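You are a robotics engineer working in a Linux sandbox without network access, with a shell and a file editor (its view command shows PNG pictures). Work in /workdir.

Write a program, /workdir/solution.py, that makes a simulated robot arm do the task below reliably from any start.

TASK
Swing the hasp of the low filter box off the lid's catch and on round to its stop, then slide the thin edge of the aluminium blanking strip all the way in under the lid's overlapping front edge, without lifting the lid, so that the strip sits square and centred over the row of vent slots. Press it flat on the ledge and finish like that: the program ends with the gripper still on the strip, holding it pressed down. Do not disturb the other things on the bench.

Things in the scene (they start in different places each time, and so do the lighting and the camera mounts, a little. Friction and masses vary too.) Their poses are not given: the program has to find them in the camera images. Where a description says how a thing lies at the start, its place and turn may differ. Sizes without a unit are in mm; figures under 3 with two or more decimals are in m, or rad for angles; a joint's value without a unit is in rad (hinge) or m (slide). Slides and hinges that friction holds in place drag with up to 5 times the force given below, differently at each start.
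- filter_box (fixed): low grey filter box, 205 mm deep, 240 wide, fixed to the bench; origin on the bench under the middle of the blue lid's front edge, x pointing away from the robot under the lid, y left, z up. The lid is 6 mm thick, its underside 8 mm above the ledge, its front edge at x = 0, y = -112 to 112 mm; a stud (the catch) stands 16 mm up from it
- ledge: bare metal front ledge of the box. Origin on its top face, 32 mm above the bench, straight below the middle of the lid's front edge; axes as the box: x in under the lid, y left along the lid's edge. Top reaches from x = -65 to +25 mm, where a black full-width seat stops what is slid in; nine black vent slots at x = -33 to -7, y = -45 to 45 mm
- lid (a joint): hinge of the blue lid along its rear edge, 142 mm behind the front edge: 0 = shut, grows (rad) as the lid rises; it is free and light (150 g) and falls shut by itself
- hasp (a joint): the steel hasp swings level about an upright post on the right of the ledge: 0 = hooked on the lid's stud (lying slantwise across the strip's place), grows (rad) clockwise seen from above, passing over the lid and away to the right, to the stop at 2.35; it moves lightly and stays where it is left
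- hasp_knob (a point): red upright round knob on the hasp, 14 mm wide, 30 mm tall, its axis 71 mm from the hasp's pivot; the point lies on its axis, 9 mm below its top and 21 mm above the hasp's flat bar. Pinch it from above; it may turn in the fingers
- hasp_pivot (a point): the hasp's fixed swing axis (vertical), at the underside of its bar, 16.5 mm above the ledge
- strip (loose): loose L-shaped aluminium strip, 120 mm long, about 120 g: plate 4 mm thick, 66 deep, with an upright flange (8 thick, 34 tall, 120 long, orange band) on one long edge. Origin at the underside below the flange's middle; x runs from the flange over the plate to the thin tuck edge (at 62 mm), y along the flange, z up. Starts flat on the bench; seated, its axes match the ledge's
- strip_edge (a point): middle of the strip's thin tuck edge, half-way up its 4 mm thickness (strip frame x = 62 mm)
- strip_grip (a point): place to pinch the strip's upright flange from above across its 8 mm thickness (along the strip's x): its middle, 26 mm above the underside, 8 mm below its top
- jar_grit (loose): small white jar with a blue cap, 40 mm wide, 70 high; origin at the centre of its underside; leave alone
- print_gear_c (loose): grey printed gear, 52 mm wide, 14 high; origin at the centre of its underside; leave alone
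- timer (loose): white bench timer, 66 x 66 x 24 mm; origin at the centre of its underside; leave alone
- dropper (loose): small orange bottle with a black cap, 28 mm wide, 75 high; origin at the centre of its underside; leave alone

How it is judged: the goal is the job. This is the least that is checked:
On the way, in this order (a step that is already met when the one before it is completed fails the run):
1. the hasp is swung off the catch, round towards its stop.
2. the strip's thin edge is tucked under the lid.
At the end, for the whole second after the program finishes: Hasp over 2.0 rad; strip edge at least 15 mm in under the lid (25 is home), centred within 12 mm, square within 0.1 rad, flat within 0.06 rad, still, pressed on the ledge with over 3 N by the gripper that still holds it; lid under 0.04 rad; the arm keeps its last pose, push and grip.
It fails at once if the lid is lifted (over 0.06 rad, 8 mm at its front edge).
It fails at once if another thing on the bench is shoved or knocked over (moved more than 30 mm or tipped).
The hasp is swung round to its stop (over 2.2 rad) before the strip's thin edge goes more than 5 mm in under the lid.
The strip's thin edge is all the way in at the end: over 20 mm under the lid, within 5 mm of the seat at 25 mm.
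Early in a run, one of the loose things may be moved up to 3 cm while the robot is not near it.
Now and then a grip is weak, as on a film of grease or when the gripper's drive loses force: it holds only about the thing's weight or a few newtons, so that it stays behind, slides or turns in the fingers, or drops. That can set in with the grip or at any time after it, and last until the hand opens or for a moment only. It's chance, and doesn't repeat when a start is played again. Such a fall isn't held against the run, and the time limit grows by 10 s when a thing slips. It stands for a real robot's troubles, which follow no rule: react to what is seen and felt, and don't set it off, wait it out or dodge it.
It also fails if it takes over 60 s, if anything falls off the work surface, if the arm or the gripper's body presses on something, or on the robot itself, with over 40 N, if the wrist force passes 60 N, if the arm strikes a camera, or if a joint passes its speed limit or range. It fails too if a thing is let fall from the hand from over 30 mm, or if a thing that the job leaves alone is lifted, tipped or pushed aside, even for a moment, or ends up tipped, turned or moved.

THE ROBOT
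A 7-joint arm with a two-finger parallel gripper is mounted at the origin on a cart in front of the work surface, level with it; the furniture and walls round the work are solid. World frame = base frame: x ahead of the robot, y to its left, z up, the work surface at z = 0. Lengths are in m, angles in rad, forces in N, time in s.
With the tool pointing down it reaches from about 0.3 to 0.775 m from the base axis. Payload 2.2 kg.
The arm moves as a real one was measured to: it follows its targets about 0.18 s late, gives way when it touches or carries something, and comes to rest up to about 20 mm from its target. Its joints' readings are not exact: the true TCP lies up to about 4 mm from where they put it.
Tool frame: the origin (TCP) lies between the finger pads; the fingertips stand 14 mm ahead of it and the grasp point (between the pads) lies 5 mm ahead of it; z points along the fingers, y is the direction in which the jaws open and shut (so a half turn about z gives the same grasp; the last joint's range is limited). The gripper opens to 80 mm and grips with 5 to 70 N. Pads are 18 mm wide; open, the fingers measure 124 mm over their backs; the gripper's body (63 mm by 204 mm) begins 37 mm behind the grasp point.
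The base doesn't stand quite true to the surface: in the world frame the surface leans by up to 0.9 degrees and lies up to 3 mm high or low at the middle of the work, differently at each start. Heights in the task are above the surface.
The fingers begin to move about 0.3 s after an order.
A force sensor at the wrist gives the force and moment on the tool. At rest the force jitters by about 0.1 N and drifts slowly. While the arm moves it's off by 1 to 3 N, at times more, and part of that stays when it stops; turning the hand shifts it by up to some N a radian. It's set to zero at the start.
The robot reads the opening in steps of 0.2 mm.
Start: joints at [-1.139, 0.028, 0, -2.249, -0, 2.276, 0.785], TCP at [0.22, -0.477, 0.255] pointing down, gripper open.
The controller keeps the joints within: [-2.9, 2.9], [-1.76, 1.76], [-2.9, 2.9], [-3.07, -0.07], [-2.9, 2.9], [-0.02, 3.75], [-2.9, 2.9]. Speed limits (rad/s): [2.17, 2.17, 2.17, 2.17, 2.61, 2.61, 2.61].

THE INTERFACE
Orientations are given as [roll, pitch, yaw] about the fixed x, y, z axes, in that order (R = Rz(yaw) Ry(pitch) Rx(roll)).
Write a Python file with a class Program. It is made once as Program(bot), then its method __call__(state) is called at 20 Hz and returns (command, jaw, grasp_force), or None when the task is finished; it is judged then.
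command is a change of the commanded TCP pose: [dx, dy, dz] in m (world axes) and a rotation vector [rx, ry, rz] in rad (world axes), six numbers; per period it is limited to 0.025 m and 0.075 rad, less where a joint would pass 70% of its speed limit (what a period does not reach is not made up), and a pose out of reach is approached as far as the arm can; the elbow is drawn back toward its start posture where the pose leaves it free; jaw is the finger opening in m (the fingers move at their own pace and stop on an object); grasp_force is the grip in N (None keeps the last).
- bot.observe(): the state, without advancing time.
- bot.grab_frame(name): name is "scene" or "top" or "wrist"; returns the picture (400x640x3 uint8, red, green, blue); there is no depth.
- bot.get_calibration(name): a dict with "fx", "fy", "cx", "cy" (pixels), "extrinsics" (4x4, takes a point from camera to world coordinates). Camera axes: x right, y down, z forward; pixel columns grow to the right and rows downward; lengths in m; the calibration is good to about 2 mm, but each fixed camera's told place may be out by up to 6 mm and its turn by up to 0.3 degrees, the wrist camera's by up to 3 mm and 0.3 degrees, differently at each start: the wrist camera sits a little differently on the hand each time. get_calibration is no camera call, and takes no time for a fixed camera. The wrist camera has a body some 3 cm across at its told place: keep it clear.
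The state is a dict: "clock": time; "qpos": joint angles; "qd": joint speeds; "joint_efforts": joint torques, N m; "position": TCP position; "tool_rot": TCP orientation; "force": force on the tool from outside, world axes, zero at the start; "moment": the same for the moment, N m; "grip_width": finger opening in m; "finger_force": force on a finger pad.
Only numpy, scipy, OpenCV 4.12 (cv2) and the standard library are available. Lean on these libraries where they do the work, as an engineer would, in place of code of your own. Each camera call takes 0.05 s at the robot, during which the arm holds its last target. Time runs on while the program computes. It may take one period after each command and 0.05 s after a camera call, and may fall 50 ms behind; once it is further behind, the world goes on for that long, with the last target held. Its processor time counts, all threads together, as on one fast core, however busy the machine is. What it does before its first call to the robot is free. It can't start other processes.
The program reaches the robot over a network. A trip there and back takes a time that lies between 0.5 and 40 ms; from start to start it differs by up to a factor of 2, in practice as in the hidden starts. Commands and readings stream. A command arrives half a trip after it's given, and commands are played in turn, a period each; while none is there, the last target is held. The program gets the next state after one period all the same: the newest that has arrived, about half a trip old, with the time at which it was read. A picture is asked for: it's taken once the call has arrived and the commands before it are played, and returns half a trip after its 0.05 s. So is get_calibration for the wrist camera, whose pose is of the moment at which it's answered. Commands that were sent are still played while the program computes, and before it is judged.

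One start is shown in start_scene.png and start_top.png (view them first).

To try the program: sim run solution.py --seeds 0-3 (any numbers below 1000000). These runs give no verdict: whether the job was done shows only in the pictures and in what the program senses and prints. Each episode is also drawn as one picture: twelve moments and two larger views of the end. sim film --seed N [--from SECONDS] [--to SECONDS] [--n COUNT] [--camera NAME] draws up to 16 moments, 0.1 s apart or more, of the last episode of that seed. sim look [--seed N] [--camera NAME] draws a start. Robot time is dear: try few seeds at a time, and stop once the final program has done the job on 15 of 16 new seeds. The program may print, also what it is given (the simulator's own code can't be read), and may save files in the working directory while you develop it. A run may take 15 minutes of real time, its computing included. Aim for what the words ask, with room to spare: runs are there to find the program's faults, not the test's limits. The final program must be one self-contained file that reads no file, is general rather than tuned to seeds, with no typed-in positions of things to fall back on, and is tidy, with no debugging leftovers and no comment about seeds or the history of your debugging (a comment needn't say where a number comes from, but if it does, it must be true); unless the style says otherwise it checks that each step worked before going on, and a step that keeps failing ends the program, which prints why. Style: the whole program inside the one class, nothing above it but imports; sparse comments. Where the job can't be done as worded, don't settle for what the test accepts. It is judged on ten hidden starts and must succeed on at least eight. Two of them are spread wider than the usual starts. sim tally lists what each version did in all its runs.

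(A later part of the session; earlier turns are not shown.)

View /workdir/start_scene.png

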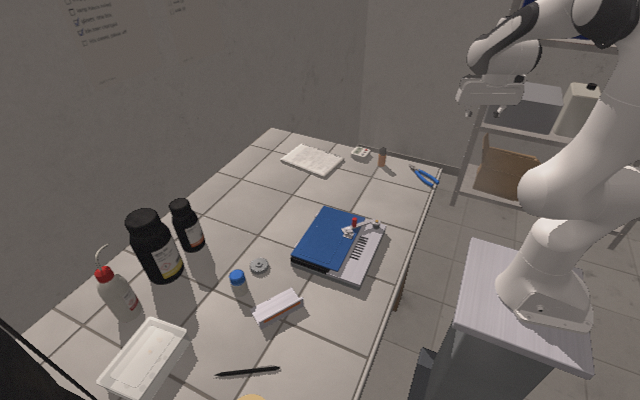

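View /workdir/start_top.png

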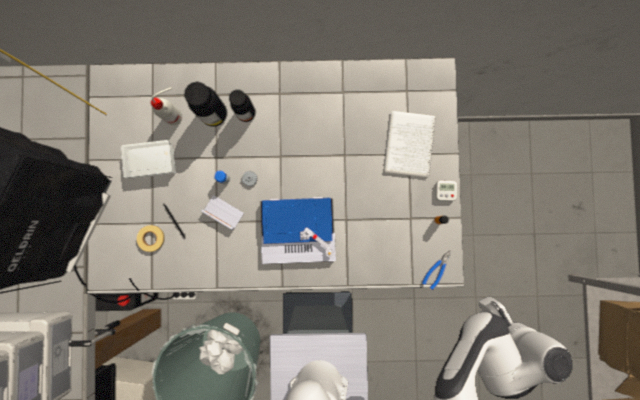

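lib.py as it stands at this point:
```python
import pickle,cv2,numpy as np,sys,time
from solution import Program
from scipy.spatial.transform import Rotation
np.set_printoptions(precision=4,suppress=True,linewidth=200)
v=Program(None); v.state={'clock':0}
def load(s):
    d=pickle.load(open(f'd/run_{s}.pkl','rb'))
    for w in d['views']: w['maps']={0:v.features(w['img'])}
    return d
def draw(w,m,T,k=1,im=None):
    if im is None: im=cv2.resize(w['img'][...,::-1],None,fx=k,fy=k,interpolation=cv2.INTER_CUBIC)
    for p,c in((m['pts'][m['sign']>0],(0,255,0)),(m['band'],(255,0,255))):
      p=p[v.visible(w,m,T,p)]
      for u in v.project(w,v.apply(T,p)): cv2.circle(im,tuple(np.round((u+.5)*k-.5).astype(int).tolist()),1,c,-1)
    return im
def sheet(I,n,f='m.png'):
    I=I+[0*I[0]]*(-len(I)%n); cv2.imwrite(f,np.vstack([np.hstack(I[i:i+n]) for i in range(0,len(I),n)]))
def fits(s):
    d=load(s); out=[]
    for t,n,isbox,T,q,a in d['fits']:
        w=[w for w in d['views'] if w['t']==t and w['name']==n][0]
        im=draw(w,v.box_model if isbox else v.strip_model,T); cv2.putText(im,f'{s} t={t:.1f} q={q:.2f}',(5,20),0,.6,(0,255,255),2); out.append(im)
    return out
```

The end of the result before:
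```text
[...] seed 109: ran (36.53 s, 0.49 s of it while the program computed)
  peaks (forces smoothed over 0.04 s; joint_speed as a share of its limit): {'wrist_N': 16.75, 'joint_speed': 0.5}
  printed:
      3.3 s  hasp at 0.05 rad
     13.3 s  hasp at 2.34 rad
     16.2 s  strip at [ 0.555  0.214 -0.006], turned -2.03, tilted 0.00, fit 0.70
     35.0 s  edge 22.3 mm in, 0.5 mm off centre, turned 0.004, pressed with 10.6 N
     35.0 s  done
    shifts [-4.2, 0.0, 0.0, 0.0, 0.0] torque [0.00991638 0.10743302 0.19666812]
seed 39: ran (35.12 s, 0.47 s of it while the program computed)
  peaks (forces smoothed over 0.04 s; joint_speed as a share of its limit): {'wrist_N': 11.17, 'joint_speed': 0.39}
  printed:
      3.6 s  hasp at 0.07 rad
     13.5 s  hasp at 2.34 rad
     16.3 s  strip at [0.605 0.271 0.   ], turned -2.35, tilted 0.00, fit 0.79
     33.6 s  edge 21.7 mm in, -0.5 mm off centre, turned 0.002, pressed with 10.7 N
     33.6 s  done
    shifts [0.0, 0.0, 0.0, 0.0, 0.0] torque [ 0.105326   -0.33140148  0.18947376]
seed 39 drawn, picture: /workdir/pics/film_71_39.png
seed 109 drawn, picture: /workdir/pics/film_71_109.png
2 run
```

```bash
cd /workdir; python3 - <<'E'
from lib import *
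d=load(110); v.box=d['box']; v.grip=d['grip']
for l in d['log'][::12]:
    if l['clock']>25:
        v.state=l; S=v.strip_in_box(); print(round(l['clock'],1),S[:3,3]*1e3,Rotation.from_matrix(S[:3,:3]).as_rotvec())
E
cat solution.py
```

View /workdir/pics/film_69_110.png

```text
25.1 [-58.7208  79.8689  45.7594] [ 0.0612  0.0033 -0.003 ]
25.7 [-71.5782   1.1719  38.1526] [ 0.0632 -0.0023 -0.0037]
26.3 [-68.0416  -0.7945  35.7485] [ 0.0638 -0.0085 -0.0024]
26.9 [-71.7194  -0.78    19.0673] [0.0587 0.0024 0.0059]
27.6 [-70.5112  -0.1536  12.8691] [ 0.0628 -0.0007  0.0027]
28.2 [-71.6589  -0.0151   4.5468] [0.0599 0.0002 0.0004]
28.8 [-70.2837  -0.2582   3.0683] [ 0.0575 -0.0058  0.0002]
29.4 [-69.9229  -0.3159   2.1369] [ 0.0491 -0.0049  0.0008]
30.0 [-59.3492  -0.4089   3.1821] [ 0.0504 -0.0019 -0.0003]
30.6 [-43.6118  -0.1952   3.7181] [0.0522 0.0003 0.    ]
31.2 [-38.7008  -0.4119   4.144 ] [0.0531 0.0074 0.0016]
31.8 [-38.6234  -0.4405   4.3064] [0.0533 0.0096 0.0008]
32.4 [-38.7545  -0.2783   2.8493] [ 0.047  -0.0038  0.0006]
33.0 [-38.8257  -0.3444   2.2616] [ 0.0395 -0.0035  0.0004]
from collections import deque
from itertools import product

import cv2
import numpy as np
from scipy import fft
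from scipy.ndimage import gaussian_filter, label
from scipy.spatial.transform import Rotation


class Program:
    """Opens the hasp, tucks the strip under the lid and holds it pressed on the ledge.

    Things are found by fitting edge models to the pictures. self.box is the ledge's frame.
    A hand pose is [x, y, z, tilt x, tilt y, yaw], with yaw unwrapped to the last joint's range.
    """

    class Failed(Exception):
        pass

    class Retry(Exception):
        pass

    DT = 0.05
    LEDGE = 0.032
    PIVOT = (-0.038, -0.100)  # in the ledge's frame
    HASP_SHUT, HASP_TRAVEL, HASP_ARM = 0.74, 2.35, 0.071  # HASP_SHUT: heading from pivot to knob at 0 rad
    KNOB_MID, KNOB_GRIP = 0.0355, 0.042
    EDGE, SEAT, LANDING = 0.062, 0.025, -0.072
    GRIP, PRESS = 60.0, 10.0
    LAG = np.array([0, 0, 0.06, 0.18, 0.24, 0.2, 0.13, 0.09, 0.06, 0.04])  # the arm's impulse response
    SENSOR = 0.15  # behind the TCP
    CELL, CORNER, GRID = 0.003, (0.2, -0.6), (200, 400)

    def __init__(self, bot):
        cv2.setNumThreads(1)
        self.bot = bot
        self.rng = np.random.default_rng(0)
        self.rough_model, self.strip_model = self.make_strip(False), self.make_strip(True)
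        self.box_model = self.make_box()
        self.templates = self.make_templates()
        self.jaw, self.squeeze = 0.04, 20.0
        self.holding, self.in_transit = False, False
        self.job = self.run()

    def __call__(self, state):
        self.state = state
        try:
            return next(self.job, None)
        except self.Failed as why:
            print(f"Stopped at {state['clock']:.1f} s: {why}")
            return None

    def say(self, text):
        print(f"{self.state['clock']:5.1f} s  {text}")

    # ---- geometry

    @staticmethod
    def frame(x, y, z, yaw=0.0):
        c, s = np.cos(yaw), np.sin(yaw)
        return np.array([[c, -s, 0, x], [s, c, 0, y], [0, 0, 1, z], [0, 0, 0, 1.0]])

    @staticmethod
    def turned(rotation_vector):
        T = np.eye(4)
        T[:3, :3] = Rotation.from_rotvec(rotation_vector).as_matrix()
        return T

    @staticmethod
    def apply(T, points):
        return np.asarray(points) @ T[:3, :3].T + T[:3, 3]

    @staticmethod
    def yaw_of(T):
        return np.arctan2(T[1, 0] - T[0, 1], T[0, 0] + T[1, 1])

    @staticmethod
    def tilt_of(T):
        return np.arccos(np.clip(T[2, 2], -1, 1))

    @staticmethod
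    def wrap(angle):
        return (angle + np.pi) % (2 * np.pi) - np.pi

    def down(self, x, y, z, yaw):
        return self.frame(x, y, z, yaw) @ np.diag([1, -1, -1, 1])

    @staticmethod
    def wrist_centre(p):
        return np.pi / 4 + np.arctan2(p[1], p[0])

    def to_pose(self, T):
        upright = T @ np.diag([1, -1, -1, 1])
        centre = self.wrist_centre(T[:3, 3])
        yaw = centre + self.wrap(self.yaw_of(upright) - centre)
        tilt = Rotation.from_matrix((self.frame(0, 0, 0, -yaw) @ upright)[:3, :3]).as_rotvec()
        return np.r_[T[:3, 3], tilt[:2], yaw]

    def to_frame(self, pose):
        return self.frame(*pose[:3], pose[5]) @ self.turned([pose[3], pose[4], 0]) @ self.down(0, 0, 0, 0)

    def hand(self):
        T = self.frame(*self.state["position"])
        T[:3, :3] = Rotation.from_euler("xyz", self.state["tool_rot"]).as_matrix()
        return T

    def in_box(self, T):
        return np.linalg.inv(self.box) @ T

    # ---- models (mm): edges, stretches where no edge should be, solids that hide them

    @staticmethod
    def make_model(edges, solids, step, gaps=(), band=()):
        pts, dirs, line = [], [], []
        for k, (a, b) in enumerate(np.array([*edges, *gaps], float)):
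            length = np.linalg.norm(b - a)
            n = max(2, round(length / step))
            pts += [a + (b - a) * (i + 0.5) / n for i in range(n)]
            dirs += [(b - a) / length] * n
            line += [k] * n
        line = np.array(line)
        return dict(pts=np.array(pts) / 1e3, dirs=np.array(dirs), line=line,
                    sign=np.where(line < len(edges), 1, -0.7),
                    solids=np.array(solids) / 1e3, band=np.reshape(band, (-1, 3)) / 1e3)

    def make_strip(self, close_up):
        profile = [(62, 4), (4, 4), (4, 34), (-4, 34), (-4, 0)]
        edges = [((x, -60, z), (x, 60, z)) for x, z in profile]
        edges += [((a[0], y, a[1]), (b[0], y, b[1])) for a, b in zip(profile, profile[1:]) for y in (-60, 60)]
        gaps = [((x, 68 * s, z), (x, 104 * s, z)) for x, z in profile for s in (-1, 1)]
        gaps += [((70, y, 4), (100, y, 4)) for y in (-60, 60)]
        if close_up:
            corners = [(-50, 21), (50, 21), (50, 31), (-50, 31), (-50, 21)]
            edges += [((x, *a), (x, *b)) for a, b in zip(corners, corners[1:]) for x in (-4.2, 4.2)]
        band = [(x, y, 26) for x in (-4.2, 4.2) for y in range(-45, 46, 6)]
        return self.make_model(edges, [((-4, -60, 0), (4, 60, 34)), ((-4, -60, 0), (62, 60, 4))],
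                               4 if close_up else 6, gaps, band)

    def make_box(self):
        edges = [((0, -112, 14), (0, 112, 14)), ((0, -112, 8), (0, 112, 8)), ((-65, -120, 0), (-65, 120, 0))]
        for s in (-1, 1):
            edges += [((0, 112 * s, 14), (140, 112 * s, 14)), ((-65, 120 * s, 0), (0, 120 * s, 0))]
        for y in np.linspace(-42, 42, 9):
            edges += [((-33, y + d, 0), (-7, y + d, 0)) for d in (-2.5, 2.5)]
            edges += [((x, y - 2.5, 0), (x, y + 2.5, 0)) for x in (-33, -7)]
        return self.make_model(edges, [((0, -112, 8), (142, 112, 14))], 8)

    def make_templates(self):
        """Spectra of the strip seen from above: plate edges, flange-top edges and orange band."""
        m = self.rough_model
        level = np.abs(m["dirs"][:, 2]) < 0.5
        templates = []
        for yaw in np.arange(60) * np.pi / 30:
            R = self.frame(0, 0, 0, yaw)[:3, :3]
            k = np.zeros((5, *self.GRID), np.float32)
            for p, d, w in zip(m["pts"][level] @ R.T, m["dirs"][level] @ R.T, m["sign"][level]):
                i, j = np.round(-p[:2] / self.CELL).astype(int)
                a, layer = 2 * np.arctan2(d[0], d[1]), 2 * int(p[2] > 0.02)
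                k[layer:layer + 2, i, j] += w * np.cos(a), w * np.sin(a)
            for p in m["band"] @ R.T:
                k[(4, *np.round(-p[:2] / self.CELL).astype(int))] += 1.5
            templates.append((yaw, fft.rfft2(gaussian_filter(k, (0, 0.7, 0.7), mode="wrap"))))
        return templates

    # ---- vision

    @staticmethod
    def features(img):
        """Per pixel: edge direction as (cos 2a, sin 2a) times a saturating strength, and orangeness."""
        log = cv2.GaussianBlur(np.log(img.astype(np.float32) + 12), (0, 0), 0.7)
        f = cv2.transform(log, np.float32([[1 / 3, 1 / 3, 1 / 3], [0.9, 0, -0.9], [-0.5, 1, -0.5]]))
        gx, gy = (cv2.Scharr(f, -1, *d, scale=1 / 32) for d in ((1, 0), (0, 1)))
        xx, yy, xy = (cv2.transform(m, np.ones((1, 3))) for m in (gx * gx, gy * gy, gx * gy))
        peak = cv2.dilate(xx + yy, np.ones((3, 3))) + 0.012 ** 2
        r, g, b = cv2.split(log)
        red = r - (g + b) / 2
        orange = np.clip((red - np.median(red[::8, ::8]) - 0.08) / 0.25, 0, 1) * (g > b) * (r - g > 0.6 * (g - b))
        return cv2.merge([(yy - xx) / peak, -2 * xy / peak, orange])

    def make_view(self, img, cal, T):
        K = np.array([[cal["fx"], 0, cal["cx"]], [0, cal["fy"], cal["cy"]], [0, 0, 1]])
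        return dict(img=img, T=T, P=K @ np.linalg.inv(T)[:3], maps={0: self.features(img)})

    def look(self, name):
        img, cal = self.bot.grab_frame(name), self.bot.get_calibration(name)
        T = np.array(cal["extrinsics"])
        if name != "wrist":
            return self.make_view(img, cal, T)
        hand = T @ np.linalg.inv(self.told_mount)
        return dict(self.make_view(img, cal, hand @ self.mount), hand=hand)

    @staticmethod
    def project(view, points):
        h = np.asarray(points) @ view["P"][:, :3].T + view["P"][:, 3]
        return h[..., :2] / h[..., 2:]

    @staticmethod
    def on_plane(view, uv, z):
        ray = np.c_[uv, np.ones(len(uv))] @ np.linalg.inv(view["P"][:, :3]).T
        eye = view["T"][:3, 3]
        return eye + ray * (z - eye[2]) / ray[:, 2:]

    def visible(self, view, model, T, pts):
        ray = self.apply(np.linalg.inv(T), view["T"][:3, 3]) - pts + 1e-9
        uv = self.project(view, self.apply(T, pts))
        seen = np.all((uv > 2) & (uv < (637, 397)), axis=1)
        for low, high in model["solids"]:
            a, b = (low + 2e-4 - pts) / ray, (high - 2e-4 - pts) / ray
            seen &= np.minimum(a, b).max(1).clip(0) > np.maximum(a, b).min(1)
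        return seen

    def outline(self, view, model, T):
        seen = self.visible(view, model, T, model["pts"])
        uv = self.project(view, self.apply(T, model["pts"][seen]))
        along = self.project(view, self.apply(T, (model["pts"] + 1e-3 * model["dirs"])[seen])) - uv
        angle = 2 * np.arctan2(along[:, 1], along[:, 0])
        return seen, uv, along, np.c_[np.cos(angle), np.sin(angle)]

    def scorer(self, view, model, T, blur):
        """A function that scores a stack of poses near T."""
        if blur not in view["maps"]:
            view["maps"][blur] = cv2.GaussianBlur(view["maps"][0], (0, 0), blur) * np.float32([blur, blur, 1])
        seen, _, along, direction = self.outline(view, model, T)
        w = np.linalg.norm(along, axis=1) * model["sign"][seen]
        if (w > 0).sum() < 10:
            return lambda Ts: np.zeros(len(Ts))
        band = model["band"][self.visible(view, model, T, model["band"])]
        W = np.zeros((len(w) + len(band), 3), np.float32)
        W[:len(w), :2] = direction * (w / w[w > 0].sum())[:, None]
        W[len(w):, 2] = 0.2 / 16
        X = np.c_[np.r_[model["pts"][seen], band], np.ones(len(W))].T.astype(np.float32)

        def score(Ts):
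            h = ((view["P"] @ Ts).astype(np.float32).reshape(-1, 4) @ X).reshape(len(Ts), 3, -1)
            found = cv2.remap(view["maps"][blur], h[:, 0] / h[:, 2], h[:, 1] / h[:, 2], cv2.INTER_LINEAR)
            return found.reshape(len(Ts), -1) @ W.ravel()
        return score

    def quality(self, view, model, T):
        """The score, blended with a geometric mean that asks for support on every edge."""
        seen, uv, along, direction = self.outline(view, model, T)
        w = np.linalg.norm(along, axis=1)
        if (model["sign"][seen] > 0).sum() < 10:
            return 0.0
        across = along[:, ::-1] * (1, -1) / w[:, None]
        at = np.float32([uv + d * across for d in (-0.8, 0, 0.8)])
        response = (cv2.remap(view["maps"][0], at, None, cv2.INTER_LINEAR)[..., :2] * direction).sum(2).max(0)
        w = w * (model["sign"][seen] > 0)
        size = np.bincount(model["line"][seen], w)
        mean = np.bincount(model["line"][seen], w * response) / (size + 1e-9)
        support = np.exp(np.average(np.log(mean.clip(0) + 0.08), weights=np.sqrt(size)))
        return (support + self.scorer(view, model, T, 0)(T[None])[0]) / 2

    def fit(self, view, model, T, spread, blurs, n=400, rounds=3, centre=(0.0, 0.0, 0.0)):
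        """Cross-entropy search round T; spread is the shift and turn in T's own axes."""
        mean, best, pose = np.zeros(6), np.zeros(6), T
        cov = np.diag(np.square(spread))
        for blur in blurs:
            score = self.scorer(view, model, pose, blur)
            for _ in range(rounds):
                x = self.rng.multivariate_normal(mean, cov, n, method="eigh", check_valid="ignore")
                x[:2] = mean, best
                D = np.tile(np.eye(4), (n, 1, 1))
                D[:, :3, :3] = Rotation.from_rotvec(x[:, 3:]).as_matrix()
                D[:, :3, 3] = x[:, :3] + centre - D[:, :3, :3] @ centre
                order = np.argsort(-score(T @ D))
                elite = x[order[:n // 12]]
                mean, cov = elite.mean(0), 0.85 * np.cov(elite.T) + 0.15 * cov
                best, pose = x[order[0]], T @ D[order[0]]
        return pose, self.quality(view, model, pose)

    def refine(self, view, model, guesses, spread, blurs, centre=(0.0, 0.0, 0.0)):
        T, _ = max((self.fit(view, model, G, spread, blurs, centre=centre) for G in guesses), key=lambda f: f[1])
        return self.fit(view, model, T, np.minimum(spread, [0.0015] * 3 + [0.012] * 3), (1.5, 0), centre=centre)

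    @staticmethod
    def blobs(mask):
        return cv2.findContours(mask.astype(np.uint8), cv2.RETR_EXTERNAL, cv2.CHAIN_APPROX_NONE)[0]

    def blue_rectangles(self, view, z):
        r, g, b = cv2.split(view["img"].astype(np.float32))
        for c in self.blobs((b > 1.45 * r + 8) & (b > 1.15 * g)):
            if len(c) > 12:
                xy, size, angle = cv2.minAreaRect(self.on_plane(view, c[:, 0], z)[:, :2].astype(np.float32))
                yield np.array(xy), np.sort(size), np.radians(angle) + np.pi / 2 * (size[0] > size[1])

    def find_lid(self, views):
        for view in views:
            for xy, size, angle in self.blue_rectangles(view, self.LEDGE + 0.014):
                if np.abs(size - (0.142, 0.224)).max() < 0.025:
                    return self.frame(*xy, self.LEDGE, self.wrap(2 * angle) / 2) @ self.frame(-0.071, 0, 0)
        return None

    def find_jars(self, top):
        return [np.r_[xy, 0.07] for xy, size, _ in self.blue_rectangles(top, 0.066)
                if 0.025 < size[0] and size[1] < 0.06]

    def find_box(self, view, guess):
        starts = [guess @ self.frame(0, y, 0) for y in (-0.0105, 0, 0.0105)] * 2
        T, quality = self.refine(view, self.box_model, starts, [0.007, 0.004, 0.002, 0, 0, 0.02], (5, 2.5, 1.2))
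        self.say(f"box at {T[:3, 3].round(3)}, turned {self.yaw_of(T):.2f}, fit {quality:.2f}")
        return T if quality > 0.45 else None

    def find_knob(self, view):
        """The knob's place in the box's frame, or None."""
        r, g, b = cv2.split(view["img"].astype(np.float32))
        for c in sorted(self.blobs((r > 1.6 * g + 10) & (r > 1.5 * b + 10)), key=cv2.contourArea, reverse=True):
            m = cv2.moments(cv2.convexHull(c))
< truncated lines 324-601 >
...from self.release(0.04)
        yield from self.rise(self.box[2, 3] + 0.085)

    def open_hasp(self):
        if not self.hasp_seen:
            yield from self.survey_hasp()
        self.hasp_seen = False
        if self.hasp < self.HASP_TRAVEL - 0.07:
            yield from self.swing_hasp()
            yield from self.leave_hasp()
            yield from self.survey_hasp()
        if self.hasp < self.HASP_TRAVEL - 0.07:
            self.hasp_seen = True
            raise self.Retry("the hasp is short of its stop")

    def calibrate_mount(self):
        """The box seen at two headings of the hand gives the wrist camera's sideways offset."""
        (hand0, box0), (hand1, box1) = self.sightings[0], self.sightings[-1]
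        offset = np.linalg.lstsq((hand0 - hand1)[:2, :2], (box1 - box0)[:2, 3], rcond=None)[0].clip(-0.006, 0.006)
        self.mount = self.frame(*offset, 0) @ self.mount
        self.box = self.frame(*(box1[:2, 3] + hand1[:2, :2] @ offset), (box0[2, 3] + box1[2, 3]) / 2,
                              (self.yaw_of(box0) + self.yaw_of(box1)) / 2)

    # ---- the strip

    def grasp_frame(self, side, y=0.0, z=0.026, lean=0.0):
        return self.frame(0, y, z) @ self.turned([lean, 0, 0]) @ self.down(0, 0, 0.005, side * np.pi / 2)

    def choose_side(self, strip):
        """Of the two grasps a half turn apart, the one within the last joint's range that turns least."""
        def cost(side):
            poses = [self.to_pose(T @ self.grasp_frame(side)) for T in (strip, self.box)]
            strain = sum(max(0, abs(p[5] - self.wrist_centre(p)) - 2.72) for p in poses)
            return abs(poses[0][5] - self.ref[5]) + abs(poses[1][5] - poses[0][5]) + 100 * strain
        return min((1, -1), key=cost)

    def inspect(self, guess, height):
        """Looks down on the plate's side of the flange; the strip's pose, or None."""
        for _ in range(2):
            level = self.frame(*guess[:3, 3], self.yaw_of(guess))
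            side = self.choose_side(level)
            yield from self.move(self.to_pose(level @ self.down(0.04, 0, height, side * np.pi / 2)))
            yield from self.come_to_rest()
            view = self.look("wrist")
            guess, quality = self.spot_strip(view, guess)
            ends = self.project(view, self.apply(guess, [(0, -0.055, 0.03), (0, 0.055, 0.03)]))
            if quality > 0.5 and np.all((ends > 0) & (ends < (640, 400))):
                return guess
            if quality < 0.3:
                break
        return guess if quality > 0.42 else None

    def find_strip(self):
        if self.last_seen is not None:
            strip = yield from self.inspect(self.last_seen, 0.17)
            if strip is not None:
                return strip
        if not self.candidates:
            yield from self.move(self.home)
            self.candidates = self.strip_candidates([self.look("top"), self.look("scene")])
        height = 0.14
        while self.candidates:
            strip = yield from self.inspect(self.top_to_world @ self.candidates.pop(0), height)
            if strip is not None:
                self.candidates = []
                return strip
            height = 0.22
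        self.last_seen = None
        raise self.Retry("the strip can't be found")

    def plan_grasp(self, strip):
        """The pinch nearest the flange's middle, and most upright, that keeps the hand clear of the jar."""
        side = self.choose_side(strip)
        ring = [(0.02 * np.cos(a), 0.02 * np.sin(a), z) for a in np.arange(16) * np.pi / 8 for z in (0, -0.03)]
        near = [jar + ring for jar in self.jars if np.linalg.norm((jar - strip[:3, 3])[:2]) < 0.2]
        if not near:
            return self.grasp_frame(side)
        centres = np.array([(0, 0, -0.082), (0, 0, -0.01), self.mount[:3, 3]])  # body, fingers, camera
        halves = np.array([(0.032, 0.102, 0.05), (0.012, 0.037, 0.024), (0.018, 0.018, 0.018)])
        options = []
        for y, z, lean in product(np.linspace(-0.046, 0.046, 17), (0.026, 0.029), np.linspace(-0.3, 0.3, 5)):
            grasp = self.grasp_frame(side, y, z, lean)
            points = self.apply(np.linalg.inv(strip @ grasp), np.concatenate(near))
            gap = np.linalg.norm((np.abs(points[:, None] - centres) - halves).clip(0), axis=2).min()
            options.append((min(gap, 0.012) - 0.05 * abs(y) - 0.01 * abs(lean) - 0.1 * z, gap, grasp))
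        _, gap, grasp = max(options, key=lambda option: option[0])
        if gap < 0.002:
            raise self.Failed("the jar leaves no room for the gripper over the strip")
        return grasp

    def pick(self, strip):
        yaw, roll, pitch = Rotation.from_matrix(strip[:3, :3]).as_euler("ZXY")
        aim = self.frame(*self.apply(strip, (0, 0, 0.026)))
        aim[:3, :3] = Rotation.from_euler("ZXY", [yaw, np.clip(roll, -0.45, 0.45), np.clip(pitch, -0.3, 0.3)]).as_matrix()
        aim = aim @ self.frame(0, 0, -0.026)
        grasp = self.plan_grasp(aim)
        self.jaw = 0.03
        yield from self.move(self.to_pose(aim @ self.frame(0, 0, 0.03) @ grasp))
        yield from self.settle(0.003)
        yield from self.move(self.to_pose(aim @ grasp), 0.08, 7)
        yield from self.settle(0.0015, 0.6)
        if not 0.006 < (yield from self.close(self.GRIP)) < 0.011:
            raise self.Retry("the flange is not square between the fingers")
        # The pads set the strip's place across the flange and its turn; the rest stays as it lay.
        off = np.linalg.inv(aim @ grasp) @ self.hand()
        roll = Rotation.from_matrix(off[:3, :3]).as_rotvec() * (0, 1, 0)
        self.grip = np.linalg.inv(grasp @ self.frame(off[0, 3], 0, off[2, 3]) @ self.turned(roll))
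        self.grip = self.grip @ self.frame(0, self.check_grip(0.015), 0)
        self.holding = True

    def strip_in_box(self):
        return self.in_box(self.hand() @ self.grip)

    def holding_at(self, x, y, z):
        return self.to_pose(self.box @ self.frame(x, y, z) @ np.linalg.inv(self.grip))

    def band_shift(self):
        """How far along the flange the end of the orange band is seen from where self.grip has it."""
        view = self.make_view(self.bot.grab_frame("wrist"), self.lens, np.linalg.inv(self.grip) @ self.mount)
        face, end = np.sign(view["T"][:2, 3])
        u, v = self.project(view, (face * 0.0042, end * 0.05, 0.026))
        if not 40 < v < 310:
            return 0.0
        log = np.log(cv2.GaussianBlur(view["img"][:380, int(u) - 40:int(u) + 40], (0, 0), 0.7) + 12.0)
        ridge = cv2.morphologyEx(log[..., 0] - log[..., 2], cv2.MORPH_TOPHAT, np.ones((1, 21)))[:, 15:-15].max(1)
        level = np.sort(ridge)[-30]
        if level < 0.25:
            raise self.Retry("the orange band is not seen between the fingers")
        runs, _ = label(ridge > 0.4 * level)
        row = np.argmax(runs == np.bincount(runs)[1:].argmax() + 1)
        return self.on_plane(view, [(u, row)], 0.026)[0, 1] - end * 0.05

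    def check_grip(self, tolerance=0.0015):
        """A slide or a turn in the fingers shows as a shift of the band's end."""
        shift = self.band_shift()
        if abs(shift) > tolerance:
            raise self.Retry(f"the strip is out of place in the fingers, its band by {shift * 1e3:.1f} mm")
        return shift

    def transit(self, goal):
        """A move during which there is no good place to set the strip down."""
        self.in_transit = True
        try:
            yield from self.move(goal, 0.22)
        finally:
            self.in_transit = False

    def carry(self, was_flat):
        start = self.strip_in_box()
        x, y, z = start[:3, 3]
        corners = self.apply(start, [(u, v, 0) for u in (0, self.EDGE) for v in (-0.06, 0.06)])
        under = corners[(np.abs(corners[:, 1]) < 0.118) & (np.abs(corners[:, 2]) < 0.007), 0]
        if was_flat and under.size and under.max() > -0.006:
            yield from self.move(self.ref - np.r_[(under.max() + 0.008) * self.box[:3, 0], 0, 0, 0], 0.06)
            yield from self.settle(0.002)
        via = self.holding_at(-0.045, 0.2, 0.032)
        route = np.linspace(self.ref[:2], via[:2], 20)
        if y < 0.12 or any(np.linalg.norm(route - jar[:2], axis=1).min() < 0.16 for jar in self.jars):
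            via[2] += 0.028
        yield from self.rise(via[2], 0.15)
        if was_flat:
            self.check_grip()
        yield from self.transit(via)
        self.check_grip()
        if not was_flat:
            raise self.Retry("the strip lay askew, so it is laid flat to be gripped afresh")
        yield from self.transit(self.holding_at(self.LANDING + 0.004, 0, 0.032))
        yield from self.settle(0.004)
        yield from self.move(self.holding_at(self.LANDING, 0, 0.011), 0.08, 7)
        yield from self.settle(0.002)
        self.check_grip()

    def bear_down(self, force, free=()):
        """One period of holding the strip on the ledge with this force."""
        self.bias[2] += np.clip(0.00016 * (self.force()[2] - force), -0.0008, 0.0008)
        yield from self.step(free=(np.eye(6)[2], *free))
        if self.strip_in_box()[2, 3] < self.floor - 0.004:
            raise self.Retry("the fingers are sliding down the flange")

    def touch_down(self):
        yield from self.wait(0.1)
        self.tare()
        self.floor = min(self.strip_in_box()[2, 3], -0.006)
        for _ in range(60):
            yield from self.bear_down(6)
            if self.force()[2] > 3:
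                self.floor = self.strip_in_box()[2, 3]
                return
        raise self.Retry("the ledge is not felt under the strip")

    def slide_home(self):
        inward = np.r_[self.box[:3, 0], 0, 0, 0]
        for _ in range(100):
            depth = self.strip_in_box()[0, 3] + self.EDGE
            close = depth > self.SEAT - 0.009
            self.ref += inward * (0.0008 if close else 0.0012)
            yield from self.bear_down(4, [inward] if close else [])
            if self.blocked(inward[:3], 3 + 0.6 * max(0, self.force()[2])):
                if depth < self.SEAT - 0.008:
                    raise self.Retry(f"the strip is stuck with its edge at {depth * 1e3:.0f} mm")
                return
        raise self.Retry("the seat is not felt")

    def press(self, seated):
        """Builds up the press, rolls until both ends of the strip bear and, if seated, eases off the seat."""
        inward = np.r_[self.box[:3, 0], 0, 0, 0]
        turn = self.yaw_of(self.box) - self.ref[5]
        roll = np.array([0, 0, 0, np.cos(turn), np.sin(turn), 0])
        steady = 0
        for _ in range(100):
            if seated:
                self.bias += inward * np.clip(0.0002 * (self.force() @ inward[:3] + 4), -0.0008, 0.0008)
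            torque = self.moment_about((self.hand() @ self.grip)[:3, 3]) @ inward[:3]
            self.bias += roll * 0.003 * np.clip(torque, -0.6, 0.6)
            yield from self.bear_down(self.PRESS, [inward, roll] if seated else [roll])
            rolled = roll @ (self.to_pose(self.hand()) - self.ref)
            if abs(rolled) > 0.06:
                raise self.Retry("the strip won't lie flat")
            steady = steady + 1 if abs(self.force()[2] - self.PRESS) < 2 and abs(torque) < 0.3 else 0
            if steady == (10 if seated else 3):
                self.ref, self.bias = self.ref + roll * rolled, self.bias - roll * rolled
                self.history.extend([self.ref.copy()] * len(self.LAG))
                return
        raise self.Retry("the strip can't be pressed down steadily")

    def check_seated(self):
        self.check_grip(0.003)
        yield from self.wait(0.3, servo=False)
        strip = self.strip_in_box()
        depth, side, turn = strip[0, 3] + self.EDGE, strip[1, 3], self.yaw_of(strip)
        self.say(f"edge {depth * 1e3:.1f} mm in, {side * 1e3:.1f} mm off centre, turned {turn:.3f}, "
                 f"pressed with {self.force()[2]:.1f} N")
        if depth < self.SEAT - 0.008 or abs(side) > 0.006 or abs(turn) > 0.05:
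            raise self.Retry("the strip is not home")
        if self.force()[2] < 0.6 * self.PRESS:
            raise self.Retry("the grip doesn't keep up the press")

    def fit_strip(self):
        self.grip = None
        self.last_seen = strip = yield from self.find_strip()
        yield from self.pick(strip)
        local, flat = self.in_box(strip), self.tilt_of(strip) < 0.08
        x, y, z = local[:3, 3]
        if flat and abs(z) < 0.007 and abs(y) < 0.02 and -0.085 < x < -0.03 and abs(self.yaw_of(local)) < 0.15:
            x, _, z = self.strip_in_box()[:3, 3]
            yield from self.move(self.holding_at(min(x, -0.048), 0, z + 0.0015), 0.05)
            yield from self.settle(0.002)
        else:
            yield from self.carry(flat)
        yield from self.touch_down()
        yield from self.press(seated=False)
        yield from self.slide_home()
        yield from self.press(seated=True)
        yield from self.check_seated()

    def let_go(self):
        """Sets the strip down where it is, if it is still held, and lifts the open hand off it."""
        self.halt()
        if self.grip is not None:
            x, y, z = self.strip_in_box()[:3, 3]
            level = 0 if abs(y) < 0.13 and x > -0.085 else -self.LEDGE
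            self.last_seen = self.box @ self.frame(x, y, level, self.yaw_of(self.strip_in_box()))
            held, self.holding = self.state["grip_width"] > 0.004, False
            if held and z > level + 0.004:
                yield from self.try_move(self.ref - [0, 0, z - level - 0.002, 0, 0, 0], 0.08, 5)
                yield from self.wait(0.15)
        yield from self.release(0.03)
        yield from self.rise(self.ref[2] + 0.04)

    def run(self):
        self.sent, self.clock = self.hand(), self.state["clock"]
        self.home = self.to_pose(self.sent)
        self.history, self.track, self.pinches = deque(maxlen=len(self.LAG)), deque(maxlen=5), deque(maxlen=2)
        self.forces, self.moments = deque([np.zeros(3)], maxlen=3), deque([np.zeros(3)], maxlen=3)
        self.halt()
        self.tare()
        self.lens = self.bot.get_calibration("wrist")
        self.mount = self.told_mount = np.linalg.inv(self.sent) @ self.lens["extrinsics"]
        views = [self.look("top"), self.look("scene")]
        self.box = lid = self.find_lid(views)
        if lid is None:
            raise self.Failed("neither fixed camera shows the box's lid")
        self.candidates = self.strip_candidates(views)

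        self.hasp, self.hasp_seen, self.sightings = 0.0, False, []
        yield from self.attempt("opening the hasp", self.open_hasp, self.leave_hasp, 4)
        self.calibrate_mount()

        self.top_to_world = self.frame(*(self.box - lid)[:3, 3])
        jars = self.find_jars(self.look("top")) or self.find_jars(views[0])
        self.jars, self.last_seen = [self.apply(self.top_to_world, jar) for jar in jars], None
        yield from self.attempt("fitting the strip", self.fit_strip, self.let_go, 5)
        self.say("done")
```

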